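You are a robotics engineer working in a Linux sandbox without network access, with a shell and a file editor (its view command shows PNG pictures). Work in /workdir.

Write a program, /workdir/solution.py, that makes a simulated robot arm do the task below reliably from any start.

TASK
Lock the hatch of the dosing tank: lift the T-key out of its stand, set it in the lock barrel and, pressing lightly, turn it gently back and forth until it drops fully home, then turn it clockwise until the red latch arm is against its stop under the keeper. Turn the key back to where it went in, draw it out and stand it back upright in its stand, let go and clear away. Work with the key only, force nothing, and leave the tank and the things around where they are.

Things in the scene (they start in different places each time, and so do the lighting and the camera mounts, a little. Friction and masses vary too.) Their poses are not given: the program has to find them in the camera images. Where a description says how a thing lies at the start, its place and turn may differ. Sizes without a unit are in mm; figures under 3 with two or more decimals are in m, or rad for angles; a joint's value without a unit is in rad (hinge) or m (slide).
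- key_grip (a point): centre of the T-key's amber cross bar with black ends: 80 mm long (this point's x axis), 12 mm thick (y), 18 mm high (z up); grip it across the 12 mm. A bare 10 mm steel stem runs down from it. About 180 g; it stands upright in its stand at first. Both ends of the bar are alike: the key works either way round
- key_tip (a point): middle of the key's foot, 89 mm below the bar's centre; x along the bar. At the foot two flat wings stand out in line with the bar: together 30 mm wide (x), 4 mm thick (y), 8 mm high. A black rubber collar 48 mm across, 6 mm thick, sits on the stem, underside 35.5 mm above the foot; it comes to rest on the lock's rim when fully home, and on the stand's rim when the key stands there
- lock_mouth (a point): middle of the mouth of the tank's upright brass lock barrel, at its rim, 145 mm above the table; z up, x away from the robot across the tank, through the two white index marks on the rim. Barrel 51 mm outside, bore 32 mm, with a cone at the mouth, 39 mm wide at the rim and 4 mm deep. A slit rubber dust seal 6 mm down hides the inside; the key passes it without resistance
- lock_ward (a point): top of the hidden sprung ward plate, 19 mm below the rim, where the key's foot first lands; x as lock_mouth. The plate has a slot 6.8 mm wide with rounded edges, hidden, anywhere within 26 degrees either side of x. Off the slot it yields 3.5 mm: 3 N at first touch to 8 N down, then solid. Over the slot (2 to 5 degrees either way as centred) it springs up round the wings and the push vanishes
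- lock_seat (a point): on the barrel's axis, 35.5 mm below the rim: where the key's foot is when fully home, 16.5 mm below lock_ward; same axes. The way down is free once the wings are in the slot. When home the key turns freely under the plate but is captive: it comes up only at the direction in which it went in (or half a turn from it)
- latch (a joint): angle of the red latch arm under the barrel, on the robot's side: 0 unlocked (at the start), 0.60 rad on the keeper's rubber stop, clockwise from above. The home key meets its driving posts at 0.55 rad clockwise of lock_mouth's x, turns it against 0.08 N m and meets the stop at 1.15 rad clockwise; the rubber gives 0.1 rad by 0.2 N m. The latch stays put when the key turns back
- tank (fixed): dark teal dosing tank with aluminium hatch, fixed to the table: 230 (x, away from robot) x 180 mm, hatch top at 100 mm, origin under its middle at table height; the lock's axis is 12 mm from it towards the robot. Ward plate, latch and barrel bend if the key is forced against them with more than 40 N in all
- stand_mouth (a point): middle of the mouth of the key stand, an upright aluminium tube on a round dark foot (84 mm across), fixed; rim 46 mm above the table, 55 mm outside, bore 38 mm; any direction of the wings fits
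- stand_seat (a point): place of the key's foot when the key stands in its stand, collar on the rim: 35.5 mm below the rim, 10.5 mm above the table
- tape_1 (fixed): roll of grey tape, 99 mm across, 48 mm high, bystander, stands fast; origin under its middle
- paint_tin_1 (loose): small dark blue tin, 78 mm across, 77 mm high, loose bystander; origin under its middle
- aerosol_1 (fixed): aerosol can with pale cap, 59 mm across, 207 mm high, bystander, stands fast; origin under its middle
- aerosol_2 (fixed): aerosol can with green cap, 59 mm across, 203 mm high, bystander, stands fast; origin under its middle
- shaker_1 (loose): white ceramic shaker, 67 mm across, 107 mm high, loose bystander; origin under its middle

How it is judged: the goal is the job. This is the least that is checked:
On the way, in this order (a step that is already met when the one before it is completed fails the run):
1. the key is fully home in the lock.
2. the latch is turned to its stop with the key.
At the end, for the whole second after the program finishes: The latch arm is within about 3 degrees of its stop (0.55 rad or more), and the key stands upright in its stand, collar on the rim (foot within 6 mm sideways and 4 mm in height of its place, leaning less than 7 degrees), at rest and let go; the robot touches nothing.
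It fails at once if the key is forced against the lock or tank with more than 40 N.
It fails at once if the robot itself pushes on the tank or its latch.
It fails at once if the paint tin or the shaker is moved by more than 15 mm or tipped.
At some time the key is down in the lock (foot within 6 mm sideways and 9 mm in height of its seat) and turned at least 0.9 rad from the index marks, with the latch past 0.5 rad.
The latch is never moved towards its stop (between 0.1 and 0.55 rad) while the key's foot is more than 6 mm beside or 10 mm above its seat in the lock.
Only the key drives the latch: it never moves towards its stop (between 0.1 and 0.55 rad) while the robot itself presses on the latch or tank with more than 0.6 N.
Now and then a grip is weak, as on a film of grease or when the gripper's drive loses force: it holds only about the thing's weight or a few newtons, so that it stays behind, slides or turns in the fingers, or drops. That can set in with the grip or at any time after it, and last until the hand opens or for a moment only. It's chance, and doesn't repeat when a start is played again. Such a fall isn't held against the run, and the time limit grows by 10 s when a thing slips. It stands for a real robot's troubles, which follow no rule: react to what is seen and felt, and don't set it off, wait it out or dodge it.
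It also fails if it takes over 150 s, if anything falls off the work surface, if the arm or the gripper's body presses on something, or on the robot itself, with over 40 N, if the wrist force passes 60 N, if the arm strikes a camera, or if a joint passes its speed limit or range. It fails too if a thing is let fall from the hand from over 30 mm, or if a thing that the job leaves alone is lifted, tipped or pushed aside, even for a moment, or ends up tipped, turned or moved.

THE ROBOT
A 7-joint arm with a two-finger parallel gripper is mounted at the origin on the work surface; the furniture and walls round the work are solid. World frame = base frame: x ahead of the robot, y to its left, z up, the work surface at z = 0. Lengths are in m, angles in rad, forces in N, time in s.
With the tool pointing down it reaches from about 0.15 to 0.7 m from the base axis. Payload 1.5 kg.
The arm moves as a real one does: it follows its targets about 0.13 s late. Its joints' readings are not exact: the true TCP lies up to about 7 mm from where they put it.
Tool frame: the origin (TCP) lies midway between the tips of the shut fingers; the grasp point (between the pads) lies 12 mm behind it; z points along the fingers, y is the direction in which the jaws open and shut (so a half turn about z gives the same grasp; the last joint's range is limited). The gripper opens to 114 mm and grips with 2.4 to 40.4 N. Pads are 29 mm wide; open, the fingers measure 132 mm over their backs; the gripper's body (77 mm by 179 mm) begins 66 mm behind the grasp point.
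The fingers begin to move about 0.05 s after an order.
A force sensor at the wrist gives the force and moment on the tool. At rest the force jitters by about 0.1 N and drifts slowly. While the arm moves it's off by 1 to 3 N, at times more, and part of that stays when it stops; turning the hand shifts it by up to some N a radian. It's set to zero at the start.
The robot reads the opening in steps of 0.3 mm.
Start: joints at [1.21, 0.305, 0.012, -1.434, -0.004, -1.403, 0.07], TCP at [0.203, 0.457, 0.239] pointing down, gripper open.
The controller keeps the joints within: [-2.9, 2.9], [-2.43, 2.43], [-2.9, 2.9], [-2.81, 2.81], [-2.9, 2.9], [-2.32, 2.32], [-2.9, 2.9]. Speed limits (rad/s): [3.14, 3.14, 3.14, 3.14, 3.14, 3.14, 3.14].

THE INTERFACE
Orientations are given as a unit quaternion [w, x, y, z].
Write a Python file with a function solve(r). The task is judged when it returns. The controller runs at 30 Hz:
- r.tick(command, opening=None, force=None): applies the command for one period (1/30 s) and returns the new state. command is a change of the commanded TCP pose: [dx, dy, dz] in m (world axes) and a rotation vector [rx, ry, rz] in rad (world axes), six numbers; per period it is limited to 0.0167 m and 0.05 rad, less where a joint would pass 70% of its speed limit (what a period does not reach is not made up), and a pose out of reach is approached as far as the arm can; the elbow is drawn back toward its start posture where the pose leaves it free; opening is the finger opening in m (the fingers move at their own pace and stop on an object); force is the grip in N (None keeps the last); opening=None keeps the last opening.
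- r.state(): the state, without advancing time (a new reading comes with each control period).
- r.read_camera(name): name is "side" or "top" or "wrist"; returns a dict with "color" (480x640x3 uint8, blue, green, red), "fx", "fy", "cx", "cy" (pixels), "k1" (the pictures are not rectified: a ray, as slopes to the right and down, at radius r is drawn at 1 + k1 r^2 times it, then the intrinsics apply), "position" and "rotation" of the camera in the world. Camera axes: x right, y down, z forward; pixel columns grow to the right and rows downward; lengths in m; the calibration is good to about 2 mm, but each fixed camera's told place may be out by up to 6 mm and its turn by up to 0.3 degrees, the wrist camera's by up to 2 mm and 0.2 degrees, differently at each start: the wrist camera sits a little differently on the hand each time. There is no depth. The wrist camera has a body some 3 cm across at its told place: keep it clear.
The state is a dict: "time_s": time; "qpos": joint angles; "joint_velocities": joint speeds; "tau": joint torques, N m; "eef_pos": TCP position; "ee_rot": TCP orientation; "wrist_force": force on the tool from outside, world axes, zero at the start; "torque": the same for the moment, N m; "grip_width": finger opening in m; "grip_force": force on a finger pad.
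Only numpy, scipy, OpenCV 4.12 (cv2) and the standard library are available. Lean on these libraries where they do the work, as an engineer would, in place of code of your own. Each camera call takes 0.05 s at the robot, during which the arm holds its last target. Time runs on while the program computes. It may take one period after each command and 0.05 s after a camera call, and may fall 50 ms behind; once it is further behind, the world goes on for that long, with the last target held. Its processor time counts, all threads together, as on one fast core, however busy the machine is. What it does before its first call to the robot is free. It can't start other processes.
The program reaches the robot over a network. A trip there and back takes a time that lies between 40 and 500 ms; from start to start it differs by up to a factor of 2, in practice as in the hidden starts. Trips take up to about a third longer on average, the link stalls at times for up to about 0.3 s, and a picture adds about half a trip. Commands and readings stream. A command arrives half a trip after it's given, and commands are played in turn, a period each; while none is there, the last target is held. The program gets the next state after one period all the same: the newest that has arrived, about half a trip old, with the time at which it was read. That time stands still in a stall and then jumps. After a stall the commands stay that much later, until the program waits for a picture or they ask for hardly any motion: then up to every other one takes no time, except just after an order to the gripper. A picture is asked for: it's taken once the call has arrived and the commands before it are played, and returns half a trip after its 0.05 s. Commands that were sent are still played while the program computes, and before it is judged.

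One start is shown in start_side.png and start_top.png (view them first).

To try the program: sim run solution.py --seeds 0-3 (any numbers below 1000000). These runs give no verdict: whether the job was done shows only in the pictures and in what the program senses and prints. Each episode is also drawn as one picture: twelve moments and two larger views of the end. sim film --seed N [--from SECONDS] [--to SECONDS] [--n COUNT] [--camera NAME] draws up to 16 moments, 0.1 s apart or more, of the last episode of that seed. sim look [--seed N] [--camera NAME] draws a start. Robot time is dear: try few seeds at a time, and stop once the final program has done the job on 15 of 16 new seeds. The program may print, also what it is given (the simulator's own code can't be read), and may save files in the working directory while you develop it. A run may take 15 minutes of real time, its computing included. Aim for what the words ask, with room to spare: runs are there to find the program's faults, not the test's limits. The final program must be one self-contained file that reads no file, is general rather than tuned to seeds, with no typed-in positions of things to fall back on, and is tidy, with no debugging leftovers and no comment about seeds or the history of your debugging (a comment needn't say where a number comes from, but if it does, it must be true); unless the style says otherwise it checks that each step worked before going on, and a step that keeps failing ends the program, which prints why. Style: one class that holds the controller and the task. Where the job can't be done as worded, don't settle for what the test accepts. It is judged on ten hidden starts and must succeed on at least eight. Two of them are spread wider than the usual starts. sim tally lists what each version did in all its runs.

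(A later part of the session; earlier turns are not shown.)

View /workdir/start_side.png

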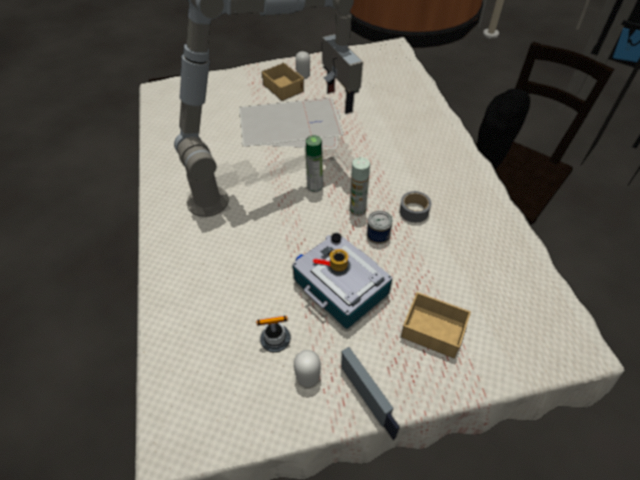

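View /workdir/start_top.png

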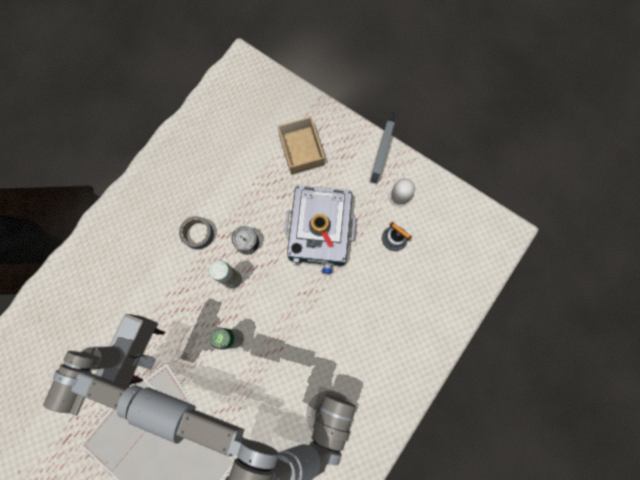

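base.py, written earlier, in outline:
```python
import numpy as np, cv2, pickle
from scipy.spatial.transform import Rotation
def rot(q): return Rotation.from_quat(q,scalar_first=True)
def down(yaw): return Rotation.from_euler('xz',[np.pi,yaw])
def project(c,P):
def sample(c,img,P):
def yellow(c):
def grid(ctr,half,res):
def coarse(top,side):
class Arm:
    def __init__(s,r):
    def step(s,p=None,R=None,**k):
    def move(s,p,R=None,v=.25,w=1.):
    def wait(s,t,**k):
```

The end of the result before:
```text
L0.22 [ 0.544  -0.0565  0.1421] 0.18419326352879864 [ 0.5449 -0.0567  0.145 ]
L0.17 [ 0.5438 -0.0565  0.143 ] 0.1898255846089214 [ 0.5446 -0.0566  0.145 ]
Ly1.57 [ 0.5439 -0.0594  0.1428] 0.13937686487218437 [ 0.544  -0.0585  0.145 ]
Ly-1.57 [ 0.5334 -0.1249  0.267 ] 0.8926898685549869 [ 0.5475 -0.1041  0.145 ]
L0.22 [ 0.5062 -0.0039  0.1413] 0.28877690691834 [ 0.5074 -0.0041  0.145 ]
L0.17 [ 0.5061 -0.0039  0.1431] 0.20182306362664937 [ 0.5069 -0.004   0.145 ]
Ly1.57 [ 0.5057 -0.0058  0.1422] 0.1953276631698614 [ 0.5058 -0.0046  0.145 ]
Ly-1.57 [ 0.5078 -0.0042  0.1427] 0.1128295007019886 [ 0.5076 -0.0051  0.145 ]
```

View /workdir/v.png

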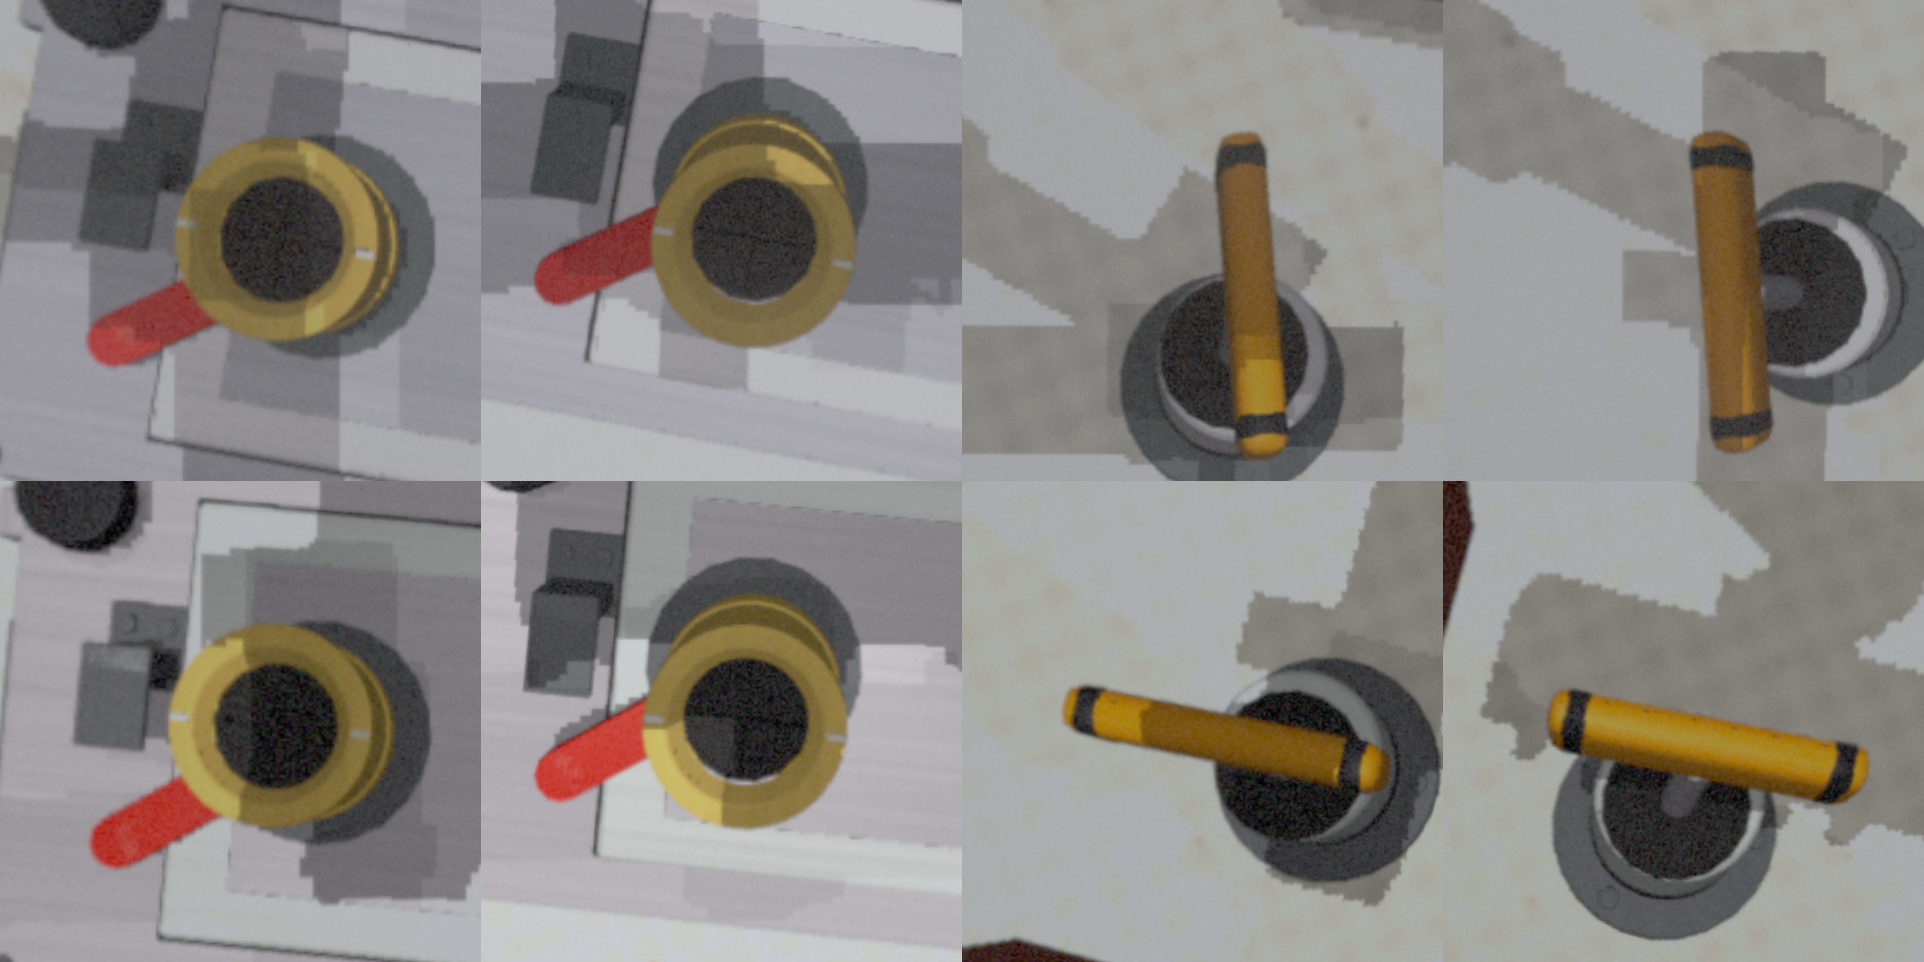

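```bash
cd /workdir; cat > vis.py <<'E'
from scipy.optimize import least_squares
from scipy.ndimage import gaussian_filter1d
def edges(c,img,P,N,reach):
    t=np.arange(-reach,reach,.0001)
    prof=sample(c,img,P[:,None]+N[:,None]*t[:,None])
    g=gaussian_filter1d(prof,5,axis=1,order=1)
    return P+N*t[g.argmax(1)][:,None]
def onplane(c,P,z):
    d=P-c['position']; return c['position']+d*((z-c['position'][2])/d[...,2:])
def mean(im,m): return cv2.filter2D(im,-1,(m/m.sum()).astype(np.float32))
def fitlock(c,p):
    im=yellow(c); G=grid(p,.06,.001); K=grid([0,0,0],.035,.001); rad=np.hypot(K[...,0],K[...,1]); o=sample(c,im,G)
    s=mean(o,(rad>.017)&(rad<.025))-mean(o,rad<.015); p=G[np.unravel_index(s.argmax(),s.shape)]
    a=np.linspace(0,2*np.pi,90,endpoint=False); N=np.c_[np.cos(a),np.sin(a),0*a]
    far=N[N@(p-c['position'])>0]
    for reach in (.004,.002):
        e1=edges(c,im,p+N*.016-[0,0,.004],N,reach); e2=edges(c,im,p+far*.0255,-far,reach)
        f=lambda x:np.r_[np.linalg.norm(e1[:,:2]-x[:2],axis=1)-x[2],np.linalg.norm(e2[:,:2]-x[:2],axis=1)-x[3]]*1e3
        s=least_squares(f,[*p[:2],.016,.0255],loss='cauchy',f_scale=.3,x_scale=.001); p=np.r_[s.x[:2],p[2]]
    a=np.radians(np.arange(-90,270,.25)); N=np.c_[np.cos(a),np.sin(a),0*a]
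    pr=sample(c,im,p+N[:,None]*np.linspace(.021,.024,7)[:,None]).mean(1); pr=gaussian_filter1d(pr[:720]+pr[720:],6,mode='wrap')
    return p,a[pr.argmin()],s.x[2:]
def outline(c,p,yaw):
    ax=np.array([np.cos(yaw),np.sin(yaw),0]); v=p-c['position']; v/=np.linalg.norm(v)
    P=[];N=[]
    side=np.cross(v,ax); side/=np.linalg.norm(side)
    for s in (1,-1):
        for u in np.linspace(-.028,.028,20): P.append(p+ax*u); N.append(side*s)
        e=p+s*ax*.034; w=e-c['position']; out=np.cross(side,w); out*=np.sign(out@ax)*s/np.linalg.norm(out)
        for b in np.linspace(-.6,.6,10): P.append(e); N.append(out*np.cos(b)+side*np.sin(b))
    P=np.array(P);N=np.array(N); P=P+.006*N; P[:,2]+=.003*np.sign(N[:,2]); return P,N
def fitbar(c,p):
    im=yellow(c); G=grid(p+[0,0,.003],.07,.001); K=grid([0,0,0],.05,.001); x,y=K[...,0],K[...,1]; o=sample(c,im,G); best=(-1,)
    for a in np.arange(0,np.pi,np.pi/24):
        u=abs(x*np.cos(a)+y*np.sin(a)); v=abs(-x*np.sin(a)+y*np.cos(a)); m=(u<.04)&(v<.006)
        s=mean(o,m)-mean(o,(u<.048)&(v<.012)&~m); i=np.unravel_index(s.argmax(),s.shape)
        if s[i]>best[0]: best=(s[i],np.r_[G[i][:2],p[2]],a)
    _,p,yaw=best
    for reach in (.005,.003,.002):
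        P,N=outline(c,p,yaw); E=edges(c,im,P,-N,reach)
        f=lambda x:((outline(c,np.r_[x[:2],p[2]],x[2])[0]-E)*N).sum(1)*1e3+x[3]
        s=least_squares(f,[*p[:2],yaw,0],loss='soft_l1',f_scale=.3,x_scale=[.001,.001,.02,1]); p=np.r_[s.x[:2],p[2]]; yaw=s.x[2]
    return p,yaw,s.x[3],np.abs(s.fun).mean()
E
cat base.py vis.py > bv.py
python3 -c "
from bv import *
import glob
for f in sorted(glob.glob('d/p1*')):
    P,L=pickle.load(open(f,'rb')); lock,_,(_,key,_)=coarse(P['top'],P['side']); key[2]=.0995
    for k in P:
        if k[0]=='L': print(k,*fitlock(P[k],lock))
        if k[0]=='K': print(k,*fitbar(P[k],key))
"
```

```text
L0.22 [ 0.5451 -0.0567  0.145 ] -0.17453292519943295 [0.0156 0.0254]
L0.17 [ 0.5447 -0.0566  0.145 ] -0.17453292519943295 [0.0157 0.0253]
Ly1.57 [ 0.544  -0.0585  0.145 ] -0.17889624832941878 [0.0158 0.0253]
Ly-1.57 [ 0.5466 -0.0574  0.145 ] -0.17016960206944712 [0.0157 0.0253]
K18 [ 0.4079 -0.2744  0.0995] 1.6496957533242205 -0.1070772594635642 0.3869301111840466
K13 [ 0.4077 -0.2746  0.0995] 1.6514561700089898 0.05216746776620851 0.3951586430620886
Ky [ 0.4057 -0.2738  0.0995] 1.6453611355268685 0.2929621108276995 0.15898310163767165
L0.22 [ 0.5077 -0.0041  0.145 ] -0.09599310885968812 [0.0155 0.0255]
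L0.17 [ 0.5069 -0.004   0.145 ] -0.09599310885968812 [0.0158 0.0253]
Ly1.57 [ 0.5058 -0.0047  0.145 ] -0.10035643198967395 [0.0158 0.0251]
Ly-1.57 [ 0.5076 -0.0054  0.145 ] -0.0916297857297023 [0.0156 0.0254]
K18 [ 0.4851 -0.4034  0.0995] 2.941775536516752 0.24242762651872726 0.465338483307818
K13 [ 0.4847 -0.4031  0.0995] 2.9419266765132974 0.2913355659050235 0.47223990619034417
Ky [ 0.4852 -0.4044  0.0995] 2.9463598226829575 0.4014701030685419 0.19004938311868613
```

```bash
cd /workdir; cat > p2_body.py <<'E'
def solve(r):
    a=Arm(r)
    try: go(a)
    finally: pickle.dump((a.pics,a.log),open('d/p2_%d.pkl'%(int(abs(a.pics['top']['position'][0])*1e6)%100000),'wb'))
def go(a):
    top=a.pic('top','top'); side=a.pic('side','side')
    lock,ls,(ks,key,ky)=coarse(top,side); key[2]=.0995
    a.move(a.p+[0,0,.07])
    a.move([*lock[:2],.30],down(1.57),v=.35); a.move([*lock[:2],.21]); a.wait(1.2)
    a.p=a.s['eef_pos'].copy(); a.R=rot(a.s['ee_rot']); a.move(a.p,down(1.57))
    l1,t1,_=fitlock(a.pic('L1'),lock); a.move(a.p,down(-1.57),w=1.5); l2,t2,_=fitlock(a.pic('L2'),lock)
    lock=(l1+l2)/2; ty=(t1+t2)/2; off=a.R.inv().apply(lock-l2); print(lock,ty,off)
    ky=(ky+.5+np.pi/2)%np.pi-np.pi/2-.5
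    a.move([*key[:2],.21],down(ky)); a.move([*key[:2],.135]); key,y,*q=fitbar(a.pic('K'),key); key=key+a.R.apply(off); ky+=(y-ky+np.pi/2)%np.pi-np.pi/2
    print(key,ky,q)
    a.step(opening=.045); a.move([*key[:2],.125],down(ky)); a.move(key-[0,0,.018],v=.08); a.pic('pre')
    a.tag='close'; a.wait(1.3,opening=0.,force=30.); a.pic('grip')
    F=lambda n=3:np.mean([l['wrist_force'] for l in a.log[-n:]],0); T=lambda n=3:np.mean([l['torque'] for l in a.log[-n:]],0)
    a.tag='press'; f0=F(1)
    for i in range(90):
        a.step(a.p-[0,0,.001/30])
        if F()[2]-f0[2]>8: break
    a.wait(1); a.tag='lift'; a.move(a.p+[0,0,.045],v=.05); a.pic('lift'); a.tag=''
    a.move([*a.p[:2],.24]); a.move([*lock[:2],.24],down(ty+.52)); a.move([*lock[:2],.222]); a.pic('over'); a.pic('overS','side'); a.wait(.3)
    f0=F(9); t0=T(9); a.tag='in'
    while a.p[2]>.178 and F()[2]-f0[2]<2: a.step(a.p-[0,0,.003/30])
    a.wait(1.2); print('on ward',F()-f0,a.p); a.tag='sweep'; y=ty+.52
    while y>ty-.55 and F()[2]-f0[2]>1.5: y-=.07/30; a.step(None,down(y))
    a.wait(1); print('slot',y-ty); ys=y; a.tag='home'
    while a.p[2]>.174 and F()[2]-f0[2]<4: a.step(a.p-[0,0,.003/30])
    a.wait(1); a.move(a.p+[0,0,.002]); a.pic('home'); a.tag='turn'
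    while y>ty-1.22 and T()[2]-t0[2]<.16: y-=.15/30; a.step(None,down(y))
    a.wait(1); a.pic('turned'); a.pic('turnedS','side'); a.tag='back'; a.move(a.p,down(ys+.03),w=.5); a.wait(1); a.tag='out'
    while a.p[2]<.22 and F()[2]-f0[2]>-6: a.step(a.p+[0,0,.008/30])
    if a.p[2]<.22: return
    a.tag=''; a.move([*a.p[:2],.24]); a.pic('out'); a.move([*key[:2],.24],down(ky)); a.move([*key[:2],.125]); a.pic('ost'); a.tag='put'; a.move(key-[0,0,.018],v=.02); a.wait(1)
    a.wait(1,opening=.05); a.move(a.p+[0,0,.06]); a.pic('end');a.move(a.p+[0,0,.08]); a.wait(.1,opening=.114);a.move([*lock[:2],.22],down(ty-1.57)); a.pic('latch')
E
cat bv.py p2_body.py > probe2.py; sim run probe2.py --seeds 1
cat > lg.py <<'E'
from base import *
import sys
P,L=pickle.load(open(sys.argv[1],'rb')); n=int(sys.argv[2])
yaw=lambda q:np.arctan2(*rot(q).apply([1,0,0])[[1,0]])
for l in [l for l in L if l['tag'] and (len(sys.argv)<4 or l['tag'] in sys.argv[3:])][::n]:
    print(l['tag'],'%.1f cz%.1f z%.1f exy %.1f %.1f cy%.3f y%.3f F %.1f %.1f %.1f T %.3f %.3f %.3f w%.1f g%.1f'%(l['time_s'],l['cp'][2]*1e3,l['eef_pos'][2]*1e3,*((l['eef_pos']-l['cp'])[:2]*1e3),yaw(l['cq']),yaw(l['ee_rot']),*l['wrist_force'],*l['torque'],l['grip_width']*1e3,l['grip_force']))
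E
python3 lg.py d/p2_*.pkl 9
```

```text
seed 1: ran (79.75 s, 0.59 s of it while the program computed)
  peaks (forces smoothed over 0.04 s; joint_speed as a share of its limit): {'wrist_N': 34.73, 'joint_speed': 0.47}
  printed:
    top t1.1 err [-0.0844 -0.0766 -0.0991] [-0.0003  0.0004 -0.0001] F [-0.0985  0.1733 -0.3768] [ 0.0129  0.0044 -0.0035] 0.11419499999999999 0.0 q7 0.07
    side t2.5 err [-0.0862 -0.079  -0.0915] [-0.0003  0.0004 -0.0001] F [-0.2348  0.3223 -0.2995] [-0.0025  0.0137 -0.0005] 0.11419499999999999 0.0 q7 0.07
    L1 t9.4 err [-0.0842 -0.0544  1.9598] [ 0.0003 -0.0037 -0.0003] F [ 0.0876  0.1653 -0.1019] [-0.0056  0.0231 -0.0086] 0.11419499999999999 0.0 q7 -1.54
    L2 t13.9 err [-0.1045 -0.0704  1.985 ] [-0.0003  0.0035 -0.0002] F [-0.6927  0.871  -0.2984] [-0.0305  0.0312 -0.0111] 0.11419499999999999 0.0 q7 1.52
    [ 0.5463 -0.0106  0.145 ] 0.17235126363444003 [0.0022 0.0028 0.    ]
    K t17.6 err [-0.0222  0.0276  2.0478] [-0.0035  0.0003  0.0004] F [-0.5569  0.1648 -0.4714] [-0.0333  0.0143 -0.0003] 0.11419499999999999 0.0 q7 -0.10
    [ 0.5675 -0.2738  0.0995] -0.3201139021328441 [np.float64(0.24998292293220717), np.float64(0.42729267094122)]
    pre t20.3 err [-0.0415  0.2387  1.9187] [-0.0038  0.0011  0.0006] F [-0.7966  0.1313 -0.4911] [-0.0258  0.0106 -0.0209] 0.04485 0.0 q7 -0.05
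    grip t23.0 err [-0.1733  0.0627  1.6655] [-0.0032  0.0015 -0.0002] F [-0.8544  0.2657  3.4821] [0.0264 0.0256 0.0081] 0.011729999999999999 29.993019998073578 q7 -0.05
    lift t29.7 err [-0.1594 -0.0342  1.8642] [-0.0034  0.0009  0.0002] F [-0.518   0.1935 -2.6031] [-0.0273  0.0011  0.0031] 0.011729999999999999 29.996794760227203 q7 -0.04
    over t33.7 err [-0.7729 -0.0329  1.3288] [-0.0027 -0.0008  0.0003] F [-0.0349 -0.0399 -2.227 ] [-0.0181 -0.0015  0.0084] 0.011729999999999999 29.996572136878967 q7 -0.59
    overS t35.1 err [-0.1292 -0.0248  1.956 ] [-0.0025 -0.0025  0.0001] F [-0.4785 -0.1613 -2.2781] [-0.013   0.0068 -0.0053] 0.011729999999999999 29.996615946292877 q7 -0.60
    on ward [-0.8029 -0.0889  9.3784] [ 0.5463 -0.0106  0.1779]
    slot -0.5510000000000002
    home t70.3 err [-1.3213  0.7794  1.7951] [-0.0057  0.0052  0.0172] F [-2.5281 -0.5782 12.815 ] [0.0439 0.3526 0.1235] 0.011729999999999999 30.0032177567482 q7 0.41
    turned t73.4 err [-1.7195  0.7084  1.8282] [-0.0052  0.006   0.0191] F [-2.4886 -0.1194 11.0004] [0.0343 0.3645 0.2006] 0.011729999999999999 30.020391941070557 q7 0.52
    turnedS t74.7 err [-1.7068  0.707   1.8172] [-0.0053  0.0065  0.0192] F [-3.0247 -0.0628 11.4409] [0.0501 0.4327 0.196 ] 0.011729999999999999 30.020352602005005 q7 0.52
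seed 1 drawn, picture: /workdir/pics/film_9_1.png
1 run
close 20.3 cz81.5 z83.4 exy -0.0 0.3 cy-0.320 y-0.319 F -0.7 0.2 -0.4 T -0.024 0.012 0.004 w44.9 g0.0
close 20.6 cz81.5 z83.4 exy -0.2 -0.0 cy-0.320 y-0.320 F -0.7 0.1 -0.4 T -0.019 0.023 -0.004 w44.9 g0.0
close 20.9 cz81.5 z83.4 exy -0.2 -0.1 cy-0.320 y-0.320 F -0.6 -0.1 -0.4 T -0.028 0.007 0.006 w43.1 g0.0
close 21.2 cz81.5 z83.2 exy -0.2 0.1 cy-0.320 y-0.319 F -0.7 0.4 -0.5 T 0.037 -0.010 -0.007 w11.7 g30.3
close 21.6 cz81.5 z83.2 exy -0.2 0.1 cy-0.320 y-0.320 F -0.8 0.3 0.3 T -0.002 0.028 -0.014 w11.7 g30.0
close 21.9 cz81.5 z83.2 exy -0.2 0.1 cy-0.320 y-0.320 F -0.8 0.3 0.9 T -0.008 0.044 -0.008 w11.7 g30.0
close 23.0 cz81.5 z83.2 exy -0.2 0.1 cy-0.320 y-0.320 F -0.9 0.3 3.5 T 0.026 0.026 0.008 w11.7 g30.0
press 23.3 cz81.2 z83.2 exy -0.2 0.1 cy-0.320 y-0.320 F -0.7 0.2 3.8 T 0.026 0.020 -0.014 w11.7 g30.0
press 23.6 cz80.9 z83.2 exy -0.2 0.1 cy-0.320 y-0.320 F -0.7 0.5 3.3 T 0.029 0.013 -0.011 w11.7 g30.0
press 23.9 cz80.6 z83.2 exy -0.2 0.1 cy-0.320 y-0.320 F -0.6 0.4 3.5 T 0.036 0.022 0.005 w11.7 g30.0
press 24.2 cz80.3 z83.2 exy -0.2 0.1 cy-0.320 y-0.320 F -0.7 0.5 4.1 T 0.054 0.009 -0.013 w11.7 g30.0
press 24.5 cz80.0 z83.1 exy -0.2 0.1 cy-0.320 y-0.320 F -0.5 0.8 5.0 T 0.088 0.010 -0.004 w11.7 g30.0
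press 24.8 cz79.7 z83.1 exy -0.2 0.0 cy-0.320 y-0.320 F -0.7 0.9 6.0 T 0.119 0.054 0.008 w11.7 g30.0
press 25.1 cz79.4 z83.1 exy -0.2 0.0 cy-0.320 y-0.320 F -0.7 0.9 6.9 T 0.144 0.100 -0.005 w11.7 g30.0
press 25.4 cz79.1 z83.1 exy -0.2 0.0 cy-0.320 y-0.320 F -0.9 1.0 6.8 T 0.145 0.122 -0.004 w11.7 g30.0
press 25.7 cz78.8 z83.1 exy -0.2 0.0 cy-0.320 y-0.320 F -1.1 1.0 7.6 T 0.190 0.134 0.001 w11.7 g30.0
press 26.0 cz78.5 z83.1 exy -0.2 0.0 cy-0.320 y-0.320 F -1.2 1.3 8.1 T 0.201 0.177 0.004 w11.7 g30.0
press 26.3 cz78.5 z83.1 exy -0.2 0.0 cy-0.320 y-0.320 F -1.3 1.2 8.6 T 0.217 0.221 0.006 w11.7 g30.0
press 26.6 cz78.5 z83.1 exy -0.2 0.0 cy-0.320 y-0.320 F -1.6 1.3 8.9 T 0.240 0.249 -0.020 w11.7 g30.0
press 26.9 cz78.5 z83.1 exy -0.2 0.0 cy-0.320 y-0.320 F -1.6 1.4 9.4 T 0.243 0.259 -0.009 w11.7 g30.0
lift 27.2 cz81.2 z83.1 exy -0.2 0.0 cy-0.320 y-0.320 F -1.4 1.5 9.4 T 0.258 0.246 -0.008 w11.7 g30.0
lift 27.5 cz92.7 z83.1 exy -0.2 0.0 cy-0.320 y-0.320 F -1.7 1.4 9.2 T 0.244 0.248 -0.008 w11.7 g30.0
lift 27.8 cz107.7 z83.1 exy -0.2 0.1 cy-0.320 y-0.320 F -0.5 0.6 5.1 T 0.082 0.014 -0.003 w11.7 g30.0
lift 28.1 cz119.8 z87.6 exy -2.4 1.0 cy-0.320 y-0.321 F 0.0 0.3 -2.3 T -0.040 -0.042 -0.002 w11.7 g30.0
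lift 28.4 cz123.5 z106.6 exy -0.5 0.1 cy-0.320 y-0.321 F -0.6 -0.1 -2.6 T -0.024 -0.007 -0.000 w11.7 g30.0
lift 28.7 cz123.5 z118.3 exy -0.2 -0.0 cy-0.320 y-0.320 F -0.5 0.0 -2.5 T -0.030 0.001 -0.022 w11.7 g30.0
in 35.5 cz221.6 z224.0 exy -0.1 -0.0 cy0.692 y0.692 F -0.4 -0.3 -2.1 T -0.013 0.000 0.004 w11.7 g30.0
in 35.8 cz220.7 z224.0 exy -0.2 -0.1 cy0.692 y0.692 F -0.5 0.1 -2.0 T -0.008 0.009 -0.006 w11.7 g30.0
in 36.1 cz219.8 z223.6 exy -0.1 -0.0 cy0.692 y0.692 F -0.4 -0.2 -2.1 T 0.003 -0.004 -0.002 w11.7 g30.0
in 36.4 cz218.9 z222.8 exy -0.1 -0.0 cy0.692 y0.692 F -0.2 -0.0 -2.0 T -0.009 0.011 -0.008 w11.7 g30.0
in 36.7 cz218.0 z222.2 exy -0.1 -0.0 cy0.692 y0.692 F -0.3 -0.2 -2.2 T -0.022 0.006 -0.002 w11.7 g30.0
in 37.0 cz217.1 z221.3 exy 0.1 -0.0 cy0.692 y0.692 F -0.2 -0.2 -1.8 T -0.016 0.000 0.003 w11.7 g30.0
in 37.3 cz216.2 z220.6 exy 0.3 -0.0 cy0.692 y0.692 F -0.2 -0.2 -2.0 T -0.005 -0.002 0.013 w11.7 g30.0
in 37.6 cz215.3 z220.0 exy 0.6 -0.0 cy0.692 y0.692 F -0.1 0.1 -2.2 T 0.002 0.003 -0.002 w11.7 g30.0
in 37.9 cz214.4 z218.9 exy 0.4 -0.0 cy0.692 y0.692 F -0.3 -0.0 -2.1 T -0.014 0.003 -0.010 w11.7 g30.0
in 38.2 cz213.5 z217.6 exy -0.0 -0.0 cy0.692 y0.692 F -0.1 -0.1 -2.1 T -0.000 -0.001 -0.001 w11.7 g30.0
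in 38.5 cz212.6 z216.7 exy -0.1 -0.0 cy0.692 y0.692 F 0.0 -0.1 -2.2 T 0.000 0.010 -0.008 w11.7 g30.0
in 38.8 cz211.7 z215.7 exy -0.1 -0.0 cy0.692 y0.692 F -0.1 -0.2 -2.1 T -0.012 0.010 -0.001 w11.7 g30.0
in 39.1 cz210.8 z214.8 exy -0.1 -0.0 cy0.692 y0.692 F -0.3 0.0 -1.9 T -0.015 0.009 0.001 w11.7 g30.0
in 39.4 cz209.9 z213.9 exy -0.1 -0.0 cy0.692 y0.692 F -0.4 0.0 -2.0 T -0.020 0.002 -0.011 w11.7 g30.0
in 39.7 cz209.0 z213.1 exy -0.1 -0.1 cy0.692 y0.692 F -0.2 0.2 -1.9 T -0.027 0.021 -0.006 w11.7 g30.0
in 40.0 cz208.1 z212.0 exy -0.2 -0.1 cy0.692 y0.692 F -0.5 -0.3 -2.0 T -0.032 0.028 0.011 w11.7 g30.0
in 40.3 cz207.2 z211.3 exy -0.2 -0.2 cy0.692 y0.692 F -0.6 -0.1 -1.9 T -0.024 0.052 0.004 w11.7 g30.0
in 40.6 cz206.3 z210.4 exy -0.1 -0.2 cy0.692 y0.692 F -0.1 0.0 -2.0 T -0.026 0.033 -0.007 w11.7 g30.0
in 40.9 cz205.4 z209.5 exy -0.1 -0.2 cy0.692 y0.692 F -0.3 0.1 -2.1 T -0.030 0.027 -0.003 w11.7 g30.0
in 41.2 cz204.5 z208.6 exy -0.1 -0.2 cy0.692 y0.692 F -0.3 -0.3 -2.1 T -0.021 0.026 -0.020 w11.7 g30.0
in 41.5 cz203.6 z207.7 exy -0.1 -0.2 cy0.692 y0.692 F -0.4 -0.0 -2.0 T -0.022 0.031 0.001 w11.7 g30.0
in 41.8 cz202.7 z206.9 exy -0.1 -0.2 cy0.692 y0.692 F -0.5 -0.1 -1.7 T -0.044 0.021 -0.013 w11.7 g30.0
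in 42.1 cz201.8 z205.9 exy -0.1 -0.2 cy0.692 y0.692 F -0.3 -0.3 -1.9 T -0.034 0.018 -0.013 w11.7 g30.0
in 42.4 cz200.9 z205.0 exy -0.2 -0.2 cy0.692 y0.692 F -0.3 0.0 -2.0 T -0.043 0.041 -0.015 w11.7 g30.0
in 42.7 cz200.0 z204.1 exy -0.1 -0.2 cy0.692 y0.692 F -0.4 0.0 -1.9 T -0.037 0.041 0.003 w11.7 g30.0
in 43.0 cz199.1 z203.3 exy -0.1 -0.1 cy0.692 y0.692 F -0.4 -0.3 -2.2 T -0.032 0.037 0.001 w11.7 g30.0
in 43.3 cz198.2 z202.3 exy -0.1 -0.1 cy0.692 y0.692 F -0.6 -0.2 -2.2 T -0.036 0.030 0.009 w11.7 g30.0
in 43.6 cz197.3 z201.4 exy -0.2 -0.1 cy0.692 y0.692 F -0.4 -0.1 -2.0 T -0.042 0.036 -0.009 w11.7 g30.0
in 43.9 cz196.4 z200.6 exy -0.2 -0.1 cy0.692 y0.692 F -0.3 -0.5 -2.3 T -0.052 0.046 0.003 w11.7 g30.0
in 44.2 cz195.5 z199.6 exy -0.2 -0.0 cy0.692 y0.692 F -0.6 -0.3 -2.1 T -0.041 0.046 -0.008 w11.7 g30.0
in 44.5 cz194.6 z198.7 exy -0.2 -0.0 cy0.692 y0.692 F -0.5 -0.1 -2.0 T -0.041 0.027 -0.002 w11.7 g30.0
in 44.8 cz193.7 z197.9 exy -0.2 -0.0 cy0.692 y0.692 F -0.4 -0.2 -2.1 T -0.042 0.033 0.008 w11.7 g30.0
in 45.1 cz192.8 z196.9 exy -0.2 -0.0 cy0.692 y0.692 F -0.5 -0.2 -2.3 T -0.044 0.038 0.001 w11.7 g30.0
in 45.4 cz191.9 z196.0 exy -0.1 -0.1 cy0.692 y0.689 F -0.4 -0.3 -2.0 T -0.055 0.038 -0.003 w11.7 g30.0
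in 45.7 cz191.0 z195.1 exy -0.1 -0.1 cy0.692 y0.691 F -0.3 -0.6 -2.0 T -0.069 0.016 -0.011 w11.7 g30.0
in 46.0 cz190.1 z194.2 exy -0.1 -0.1 cy0.692 y0.692 F -0.5 -0.3 -2.2 T -0.073 0.051 -0.010 w11.7 g30.0
in 46.3 cz189.2 z193.3 exy -0.1 -0.1 cy0.692 y0.692 F -0.8 -0.2 -1.9 T -0.073 0.017 -0.006 w11.7 g30.0
in 46.6 cz188.3 z192.4 exy -0.1 -0.1 cy0.692 y0.692 F -0.4 -0.6 -2.1 T -0.086 0.032 -0.009 w11.7 g30.0
in 46.9 cz187.4 z191.6 exy -0.1 -0.1 cy0.692 y0.692 F -0.5 -0.4 -1.9 T -0.073 0.021 -0.015 w11.7 g30.0
in 47.2 cz186.5 z190.6 exy -0.1 -0.1 cy0.692 y0.692 F -0.7 -0.4 -1.7 T -0.081 0.028 -0.028 w11.7 g30.0
in 47.5 cz185.6 z189.8 exy -0.1 -0.0 cy0.692 y0.692 F -0.3 -0.5 -1.7 T -0.086 0.014 -0.002 w11.7 g30.0
in 47.8 cz184.7 z188.8 exy -0.1 -0.0 cy0.692 y0.692 F 0.1 -0.5 -1.8 T -0.081 0.023 -0.024 w11.7 g30.0
in 48.1 cz183.8 z187.9 exy -0.1 -0.0 cy0.692 y0.693 F -0.3 -0.4 -1.8 T -0.079 0.009 -0.005 w11.7 g30.0
in 48.4 cz182.9 z187.0 exy -0.2 0.1 cy0.692 y0.693 F -0.3 -0.2 -2.0 T -0.047 0.044 0.002 w11.7 g30.0
in 48.7 cz182.0 z186.1 exy -0.2 0.1 cy0.692 y0.693 F -0.5 -0.3 -2.0 T -0.034 0.044 0.010 w11.7 g30.0
in 49.0 cz181.1 z185.2 exy -0.1 -0.0 cy0.692 y0.692 F -0.3 -0.4 -2.0 T -0.031 0.029 -0.000 w11.7 g30.0
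in 49.3 cz180.2 z184.4 exy -0.1 -0.0 cy0.692 y0.692 F -0.2 -0.3 -2.0 T -0.023 0.022 -0.005 w11.7 g30.0
in 49.6 cz179.3 z183.6 exy -0.1 -0.0 cy0.692 y0.693 F -0.1 -0.2 -2.0 T -0.026 0.024 -0.004 w11.7 g30.0
in 49.9 cz178.4 z182.5 exy -0.1 -0.0 cy0.692 y0.692 F -0.2 -0.4 -1.8 T -0.020 0.008 -0.009 w11.7 g30.0
in 50.2 cz177.9 z182.0 exy -0.1 0.0 cy0.692 y0.693 F -0.7 -0.2 -0.5 T -0.011 0.043 -0.006 w11.7 g30.0
in 50.5 cz177.9 z181.9 exy -0.2 0.1 cy0.692 y0.693 F -0.6 -0.3 2.5 T -0.070 0.023 -0.024 w11.7 g30.0
in 50.8 cz177.9 z181.8 exy -0.2 0.2 cy0.692 y0.693 F -1.0 -0.2 7.0 T -0.126 0.168 -0.034 w11.7 g30.0
in 51.1 cz177.9 z181.8 exy -0.2 0.2 cy0.692 y0.693 F -1.0 -0.2 6.9 T -0.105 0.172 -0.034 w11.7 g30.0
sweep 51.4 cz177.9 z181.8 exy -0.2 0.2 cy0.683 y0.693 F -1.0 -0.1 7.0 T -0.111 0.178 -0.030 w11.7 g30.0
sweep 51.7 cz177.9 z181.8 exy -0.2 0.2 cy0.662 y0.693 F -1.0 -0.2 7.0 T -0.094 0.183 -0.029 w11.7 g30.0
sweep 52.0 cz177.9 z181.8 exy -0.2 0.2 cy0.641 y0.692 F -1.1 -0.3 6.5 T -0.131 0.136 -0.005 w11.7 g30.0
sweep 52.3 cz177.9 z181.7 exy -0.2 0.3 cy0.620 y0.684 F -0.6 -0.4 7.8 T -0.162 0.114 0.095 w11.7 g30.0
sweep 52.6 cz177.9 z181.7 exy -0.2 0.3 cy0.599 y0.665 F -0.3 -0.3 8.3 T -0.108 0.047 0.131 w11.7 g30.0
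sweep 52.9 cz177.9 z181.7 exy -0.3 0.3 cy0.578 y0.644 F -0.4 -0.2 9.0 T -0.109 0.024 0.126 w11.7 g30.0
sweep 53.2 cz177.9 z181.7 exy -0.3 0.3 cy0.557 y0.623 F -0.1 0.0 9.5 T -0.090 0.031 0.141 w11.7 g30.0
sweep 53.5 cz177.9 z181.7 exy -0.3 0.3 cy0.536 y0.602 F -0.4 0.1 9.6 T -0.075 0.027 0.145 w11.7 g30.0
sweep 53.8 cz177.9 z181.7 exy -0.4 0.4 cy0.515 y0.581 F -0.6 0.1 9.8 T -0.074 0.046 0.134 w11.7 g30.0
sweep 54.1 cz177.9 z181.7 exy -0.4 0.4 cy0.494 y0.562 F -0.3 -0.4 9.7 T -0.073 0.053 0.136 w11.7 g30.0
sweep 54.4 cz177.9 z181.7 exy -0.4 0.4 cy0.473 y0.540 F -0.2 -0.1 10.1 T -0.060 0.052 0.142 w11.7 g30.0
sweep 54.7 cz177.9 z181.7 exy -0.5 0.4 cy0.452 y0.520 F -0.2 -0.0 9.5 T -0.044 0.058 0.134 w11.7 g30.0
sweep 55.0 cz177.9 z181.7 exy -0.5 0.4 cy0.431 y0.499 F -0.2 0.1 9.8 T -0.050 0.068 0.146 w11.7 g30.0
sweep 55.3 cz177.9 z181.7 exy -0.5 0.4 cy0.410 y0.478 F -0.3 0.2 9.7 T -0.046 0.078 0.159 w11.7 g30.0
sweep 55.6 cz177.9 z181.7 exy -0.5 0.4 cy0.389 y0.455 F -0.6 0.1 10.0 T -0.056 0.105 0.160 w11.7 g30.0
sweep 55.9 cz177.9 z181.7 exy -0.5 0.5 cy0.368 y0.434 F -0.5 0.1 9.8 T -0.051 0.107 0.153 w11.7 g30.0
sweep 56.2 cz177.9 z181.7 exy -0.5 0.5 cy0.347 y0.414 F -0.7 0.0 10.1 T -0.037 0.123 0.139 w11.7 g30.0
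sweep 56.5 cz177.9 z181.7 exy -0.5 0.5 cy0.326 y0.392 F -0.8 -0.1 9.6 T -0.040 0.122 0.132 w11.7 g30.0
sweep 56.8 cz177.9 z181.7 exy -0.5 0.5 cy0.305 y0.371 F -0.5 0.0 9.9 T -0.042 0.137 0.154 w11.7 g30.0
sweep 57.1 cz177.9 z181.7 exy -0.5 0.5 cy0.284 y0.351 F -0.7 -0.0 10.1 T -0.041 0.126 0.145 w11.7 g30.0
sweep 57.4 cz177.9 z181.7 exy -0.6 0.6 cy0.263 y0.329 F -0.5 0.0 10.0 T -0.038 0.115 0.157 w11.7 g30.0
sweep 57.7 cz177.9 z181.7 exy -0.6 0.6 cy0.242 y0.308 F -0.2 0.1 10.1 T -0.034 0.132 0.147 w11.7 g30.0
sweep 58.0 cz177.9 z181.7 exy -0.6 0.6 cy0.221 y0.289 F -0.8 -0.0 10.0 T -0.031 0.133 0.133 w11.7 g30.0
sweep 58.3 cz177.9 z181.7 exy -0.6 0.6 cy0.200 y0.267 F -0.8 0.1 9.7 T -0.024 0.147 0.160 w11.7 g30.0
sweep 58.6 cz177.9 z181.7 exy -0.6 0.6 cy0.179 y0.246 F -0.7 -0.1 10.0 T -0.040 0.148 0.150 w11.7 g30.0
sweep 58.9 cz177.9 z181.7 exy -0.6 0.7 cy0.158 y0.224 F -0.7 0.0 9.8 T -0.034 0.145 0.152 w11.7 g30.0
sweep 59.2 cz177.9 z181.7 exy -0.6 0.7 cy0.137 y0.203 F -0.9 -0.3 9.9 T -0.025 0.147 0.144 w11.7 g30.0
sweep 59.5 cz177.9 z181.7 exy -0.6 0.7 cy0.116 y0.183 F -0.5 -0.1 10.3 T -0.017 0.157 0.142 w11.7 g30.0
sweep 59.8 cz177.9 z181.7 exy -0.6 0.7 cy0.095 y0.161 F -0.7 -0.2 9.8 T -0.000 0.164 0.141 w11.7 g30.0
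sweep 60.1 cz177.9 z181.7 exy -0.7 0.8 cy0.074 y0.140 F -0.8 0.1 9.9 T -0.025 0.171 0.135 w11.7 g30.0
sweep 60.4 cz177.9 z181.7 exy -0.7 0.8 cy0.053 y0.120 F -1.0 -0.3 9.8 T -0.002 0.167 0.137 w11.7 g30.0
sweep 60.7 cz177.9 z181.7 exy -0.7 0.8 cy0.032 y0.098 F -0.8 -0.3 10.2 T 0.019 0.167 0.145 w11.7 g30.0
sweep 61.0 cz177.9 z181.7 exy -0.7 0.8 cy0.011 y0.079 F -1.1 -0.1 10.0 T 0.000 0.177 0.139 w11.7 g30.0
sweep 61.3 cz177.9 z181.7 exy -0.7 0.8 cy-0.010 y0.056 F -1.0 -0.1 10.2 T -0.000 0.162 0.139 w11.7 g30.0
sweep 61.6 cz177.9 z181.7 exy -0.7 0.9 cy-0.031 y0.035 F -0.9 -0.1 10.3 T 0.022 0.184 0.139 w11.7 g30.0
sweep 61.9 cz177.9 z181.7 exy -0.7 0.9 cy-0.052 y0.014 F -1.0 -0.0 10.4 T 0.043 0.171 0.135 w11.7 g30.0
sweep 62.2 cz177.9 z181.7 exy -0.7 0.9 cy-0.073 y-0.007 F -0.7 -0.1 10.2 T 0.048 0.168 0.134 w11.7 g30.0
sweep 62.5 cz177.9 z181.7 exy -0.7 0.9 cy-0.094 y-0.028 F -0.7 -0.4 10.1 T 0.035 0.188 0.151 w11.7 g30.0
sweep 62.8 cz177.9 z181.7 exy -0.7 0.9 cy-0.115 y-0.048 F -1.0 -0.1 9.8 T 0.054 0.184 0.128 w11.7 g30.0
sweep 63.1 cz177.9 z181.7 exy -0.7 0.9 cy-0.136 y-0.070 F -0.8 -0.2 10.2 T 0.069 0.179 0.130 w11.7 g30.0
sweep 63.4 cz177.9 z181.7 exy -0.8 1.0 cy-0.157 y-0.091 F -1.3 -0.2 10.1 T 0.072 0.191 0.138 w11.7 g30.0
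sweep 63.7 cz177.9 z181.7 exy -0.8 1.0 cy-0.178 y-0.111 F -1.0 -0.1 10.3 T 0.061 0.186 0.146 w11.7 g30.0
sweep 64.0 cz177.9 z181.7 exy -0.8 1.0 cy-0.199 y-0.131 F -0.8 0.1 10.5 T 0.072 0.183 0.130 w11.7 g30.0
sweep 64.3 cz177.9 z181.7 exy -0.8 1.0 cy-0.220 y-0.154 F -1.3 -0.2 10.5 T 0.086 0.183 0.126 w11.7 g30.0
sweep 64.6 cz177.9 z181.7 exy -0.8 1.0 cy-0.241 y-0.176 F -1.1 -0.2 10.4 T 0.090 0.187 0.121 w11.7 g30.0
sweep 64.9 cz177.9 z181.7 exy -0.8 1.0 cy-0.262 y-0.196 F -0.9 0.0 10.5 T 0.090 0.206 0.132 w11.7 g30.0
sweep 65.2 cz177.9 z181.7 exy -0.8 1.0 cy-0.283 y-0.217 F -1.0 0.2 10.3 T 0.100 0.189 0.137 w11.7 g30.0
sweep 65.5 cz177.9 z181.7 exy -0.8 1.0 cy-0.304 y-0.239 F -1.2 -0.0 10.2 T 0.123 0.201 0.127 w11.7 g30.0
sweep 65.8 cz177.9 z181.7 exy -0.8 1.1 cy-0.325 y-0.259 F -1.6 0.2 10.4 T 0.131 0.205 0.108 w11.7 g30.0
sweep 66.1 cz177.9 z181.7 exy -0.9 1.1 cy-0.346 y-0.281 F -1.5 -0.4 10.4 T 0.108 0.216 0.119 w11.7 g30.0
sweep 66.4 cz177.9 z181.7 exy -1.0 1.0 cy-0.367 y-0.302 F -1.4 0.0 10.6 T 0.103 0.237 0.115 w11.7 g30.0
sweep 66.7 cz177.9 z181.7 exy -1.1 1.0 cy-0.379 y-0.321 F -1.7 -0.1 10.6 T 0.069 0.260 0.129 w11.7 g30.0
sweep 67.0 cz177.9 z181.7 exy -1.2 0.9 cy-0.379 y-0.343 F -2.0 -0.3 10.8 T 0.038 0.282 0.119 w11.7 g30.0
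sweep 67.3 cz177.9 z181.7 exy -1.3 0.8 cy-0.379 y-0.360 F -2.2 -0.3 10.8 T 0.035 0.312 0.112 w11.7 g30.0
home 67.6 cz177.9 z181.7 exy -1.4 0.8 cy-0.379 y-0.362 F -2.5 -0.3 10.9 T 0.043 0.347 0.126 w11.7 g30.0
home 67.9 cz177.9 z181.7 exy -1.3 0.8 cy-0.379 y-0.362 F -2.4 -0.4 12.2 T 0.035 0.421 0.110 w11.7 g30.0
home 68.2 cz177.9 z181.7 exy -1.3 0.8 cy-0.379 y-0.361 F -3.0 -0.4 12.9 T 0.054 0.481 0.133 w11.7 g30.0
home 68.5 cz177.9 z181.7 exy -1.3 0.8 cy-0.379 y-0.361 F -3.1 -0.1 13.4 T 0.055 0.535 0.129 w11.7 g30.0
home 68.8 cz179.1 z181.7 exy -1.3 0.8 cy-0.379 y-0.361 F -3.4 -0.2 14.1 T 0.077 0.583 0.140 w11.7 g30.0
home 69.1 cz179.9 z181.7 exy -1.3 0.8 cy-0.379 y-0.361 F -3.5 -0.1 14.7 T 0.084 0.641 0.131 w11.7 g30.0
home 69.4 cz179.9 z181.7 exy -1.3 0.8 cy-0.379 y-0.361 F -3.1 -0.3 14.4 T 0.071 0.502 0.136 w11.7 g30.0
turn 70.5 cz179.9 z181.7 exy -1.3 0.8 cy-0.409 y-0.361 F -2.6 -0.3 12.8 T 0.045 0.350 0.116 w11.7 g30.0
turn 70.8 cz179.9 z181.7 exy -1.3 0.8 cy-0.454 y-0.361 F -2.4 -0.3 12.8 T 0.045 0.367 0.123 w11.7 g30.0
turn 71.1 cz179.9 z181.7 exy -1.4 0.8 cy-0.484 y-0.385 F -2.6 -0.6 12.0 T 0.031 0.380 0.165 w11.7 g30.0
turn 71.4 cz179.9 z181.7 exy -1.6 0.6 cy-0.484 y-0.424 F -2.3 -0.2 10.1 T 0.021 0.287 0.191 w11.7 g30.0
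turn 71.7 cz179.9 z181.8 exy -1.7 0.7 cy-0.484 y-0.460 F -1.2 -0.3 8.7 T 0.043 0.192 0.182 w11.7 g30.0
turn 72.0 cz179.9 z181.8 exy -1.8 0.7 cy-0.484 y-0.465 F -1.6 -0.1 8.6 T 0.054 0.198 0.186 w11.7 g30.0
turn 72.3 cz179.9 z181.7 exy -1.8 0.7 cy-0.484 y-0.465 F -1.9 -0.2 9.0 T 0.027 0.226 0.214 w11.7 g30.0
turn 73.5 cz179.9 z181.7 exy -1.7 0.7 cy-0.484 y-0.465 F -2.5 -0.1 11.0 T 0.040 0.373 0.196 w11.7 g30.0
turn 73.7 cz179.9 z181.7 exy -1.7 0.7 cy-0.484 y-0.465 F -2.7 -0.2 10.9 T 0.042 0.378 0.207 w11.7 g30.0
back 74.9 cz179.9 z181.7 exy -1.7 0.7 cy-0.449 y-0.464 F -3.0 -0.2 11.6 T 0.040 0.431 0.200 w11.7 g30.0
back 75.2 cz179.9 z181.7 exy -1.7 0.7 cy-0.349 y-0.464 F -2.8 -0.4 11.6 T 0.047 0.452 0.201 w11.7 g30.0
back 75.5 cz179.9 z181.7 exy -1.6 0.6 cy-0.349 y-0.457 F -3.5 -0.0 13.0 T 0.105 0.540 -0.008 w11.7 g30.0
back 75.8 cz179.9 z181.7 exy -0.2 -0.2 cy-0.349 y-0.366 F -2.2 0.5 10.0 T 0.145 0.238 -0.091 w11.7 g30.0
back 76.1 cz179.9 z181.7 exy -0.1 -0.3 cy-0.349 y-0.354 F -2.0 0.3 10.1 T 0.126 0.259 -0.130 w11.7 g30.0
out 76.4 cz181.8 z181.7 exy -0.1 -0.3 cy-0.349 y-0.353 F -1.8 0.1 10.1 T 0.132 0.250 -0.117 w11.7 g30.0
out 76.7 cz184.2 z181.7 exy -0.1 -0.3 cy-0.349 y-0.353 F -1.8 -0.1 10.1 T 0.123 0.251 -0.122 w11.7 g30.0
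out 77.0 cz186.6 z181.7 exy -0.1 -0.3 cy-0.349 y-0.352 F -1.0 0.3 9.5 T 0.141 0.000 -0.130 w11.7 g30.0
out 77.3 cz189.0 z181.8 exy -0.1 -0.3 cy-0.349 y-0.352 F -0.9 -0.0 5.4 T 0.091 0.018 -0.087 w11.7 g30.0
out 77.6 cz191.4 z182.6 exy -1.8 -0.1 cy-0.349 y-0.348 F -0.7 0.1 -2.3 T -0.065 -0.132 -0.006 w11.7 g30.0
out 77.9 cz193.8 z186.0 exy -1.7 -0.0 cy-0.349 y-0.349 F -0.3 -0.5 -9.4 T -0.136 -0.217 -0.004 w11.7 g30.0
```

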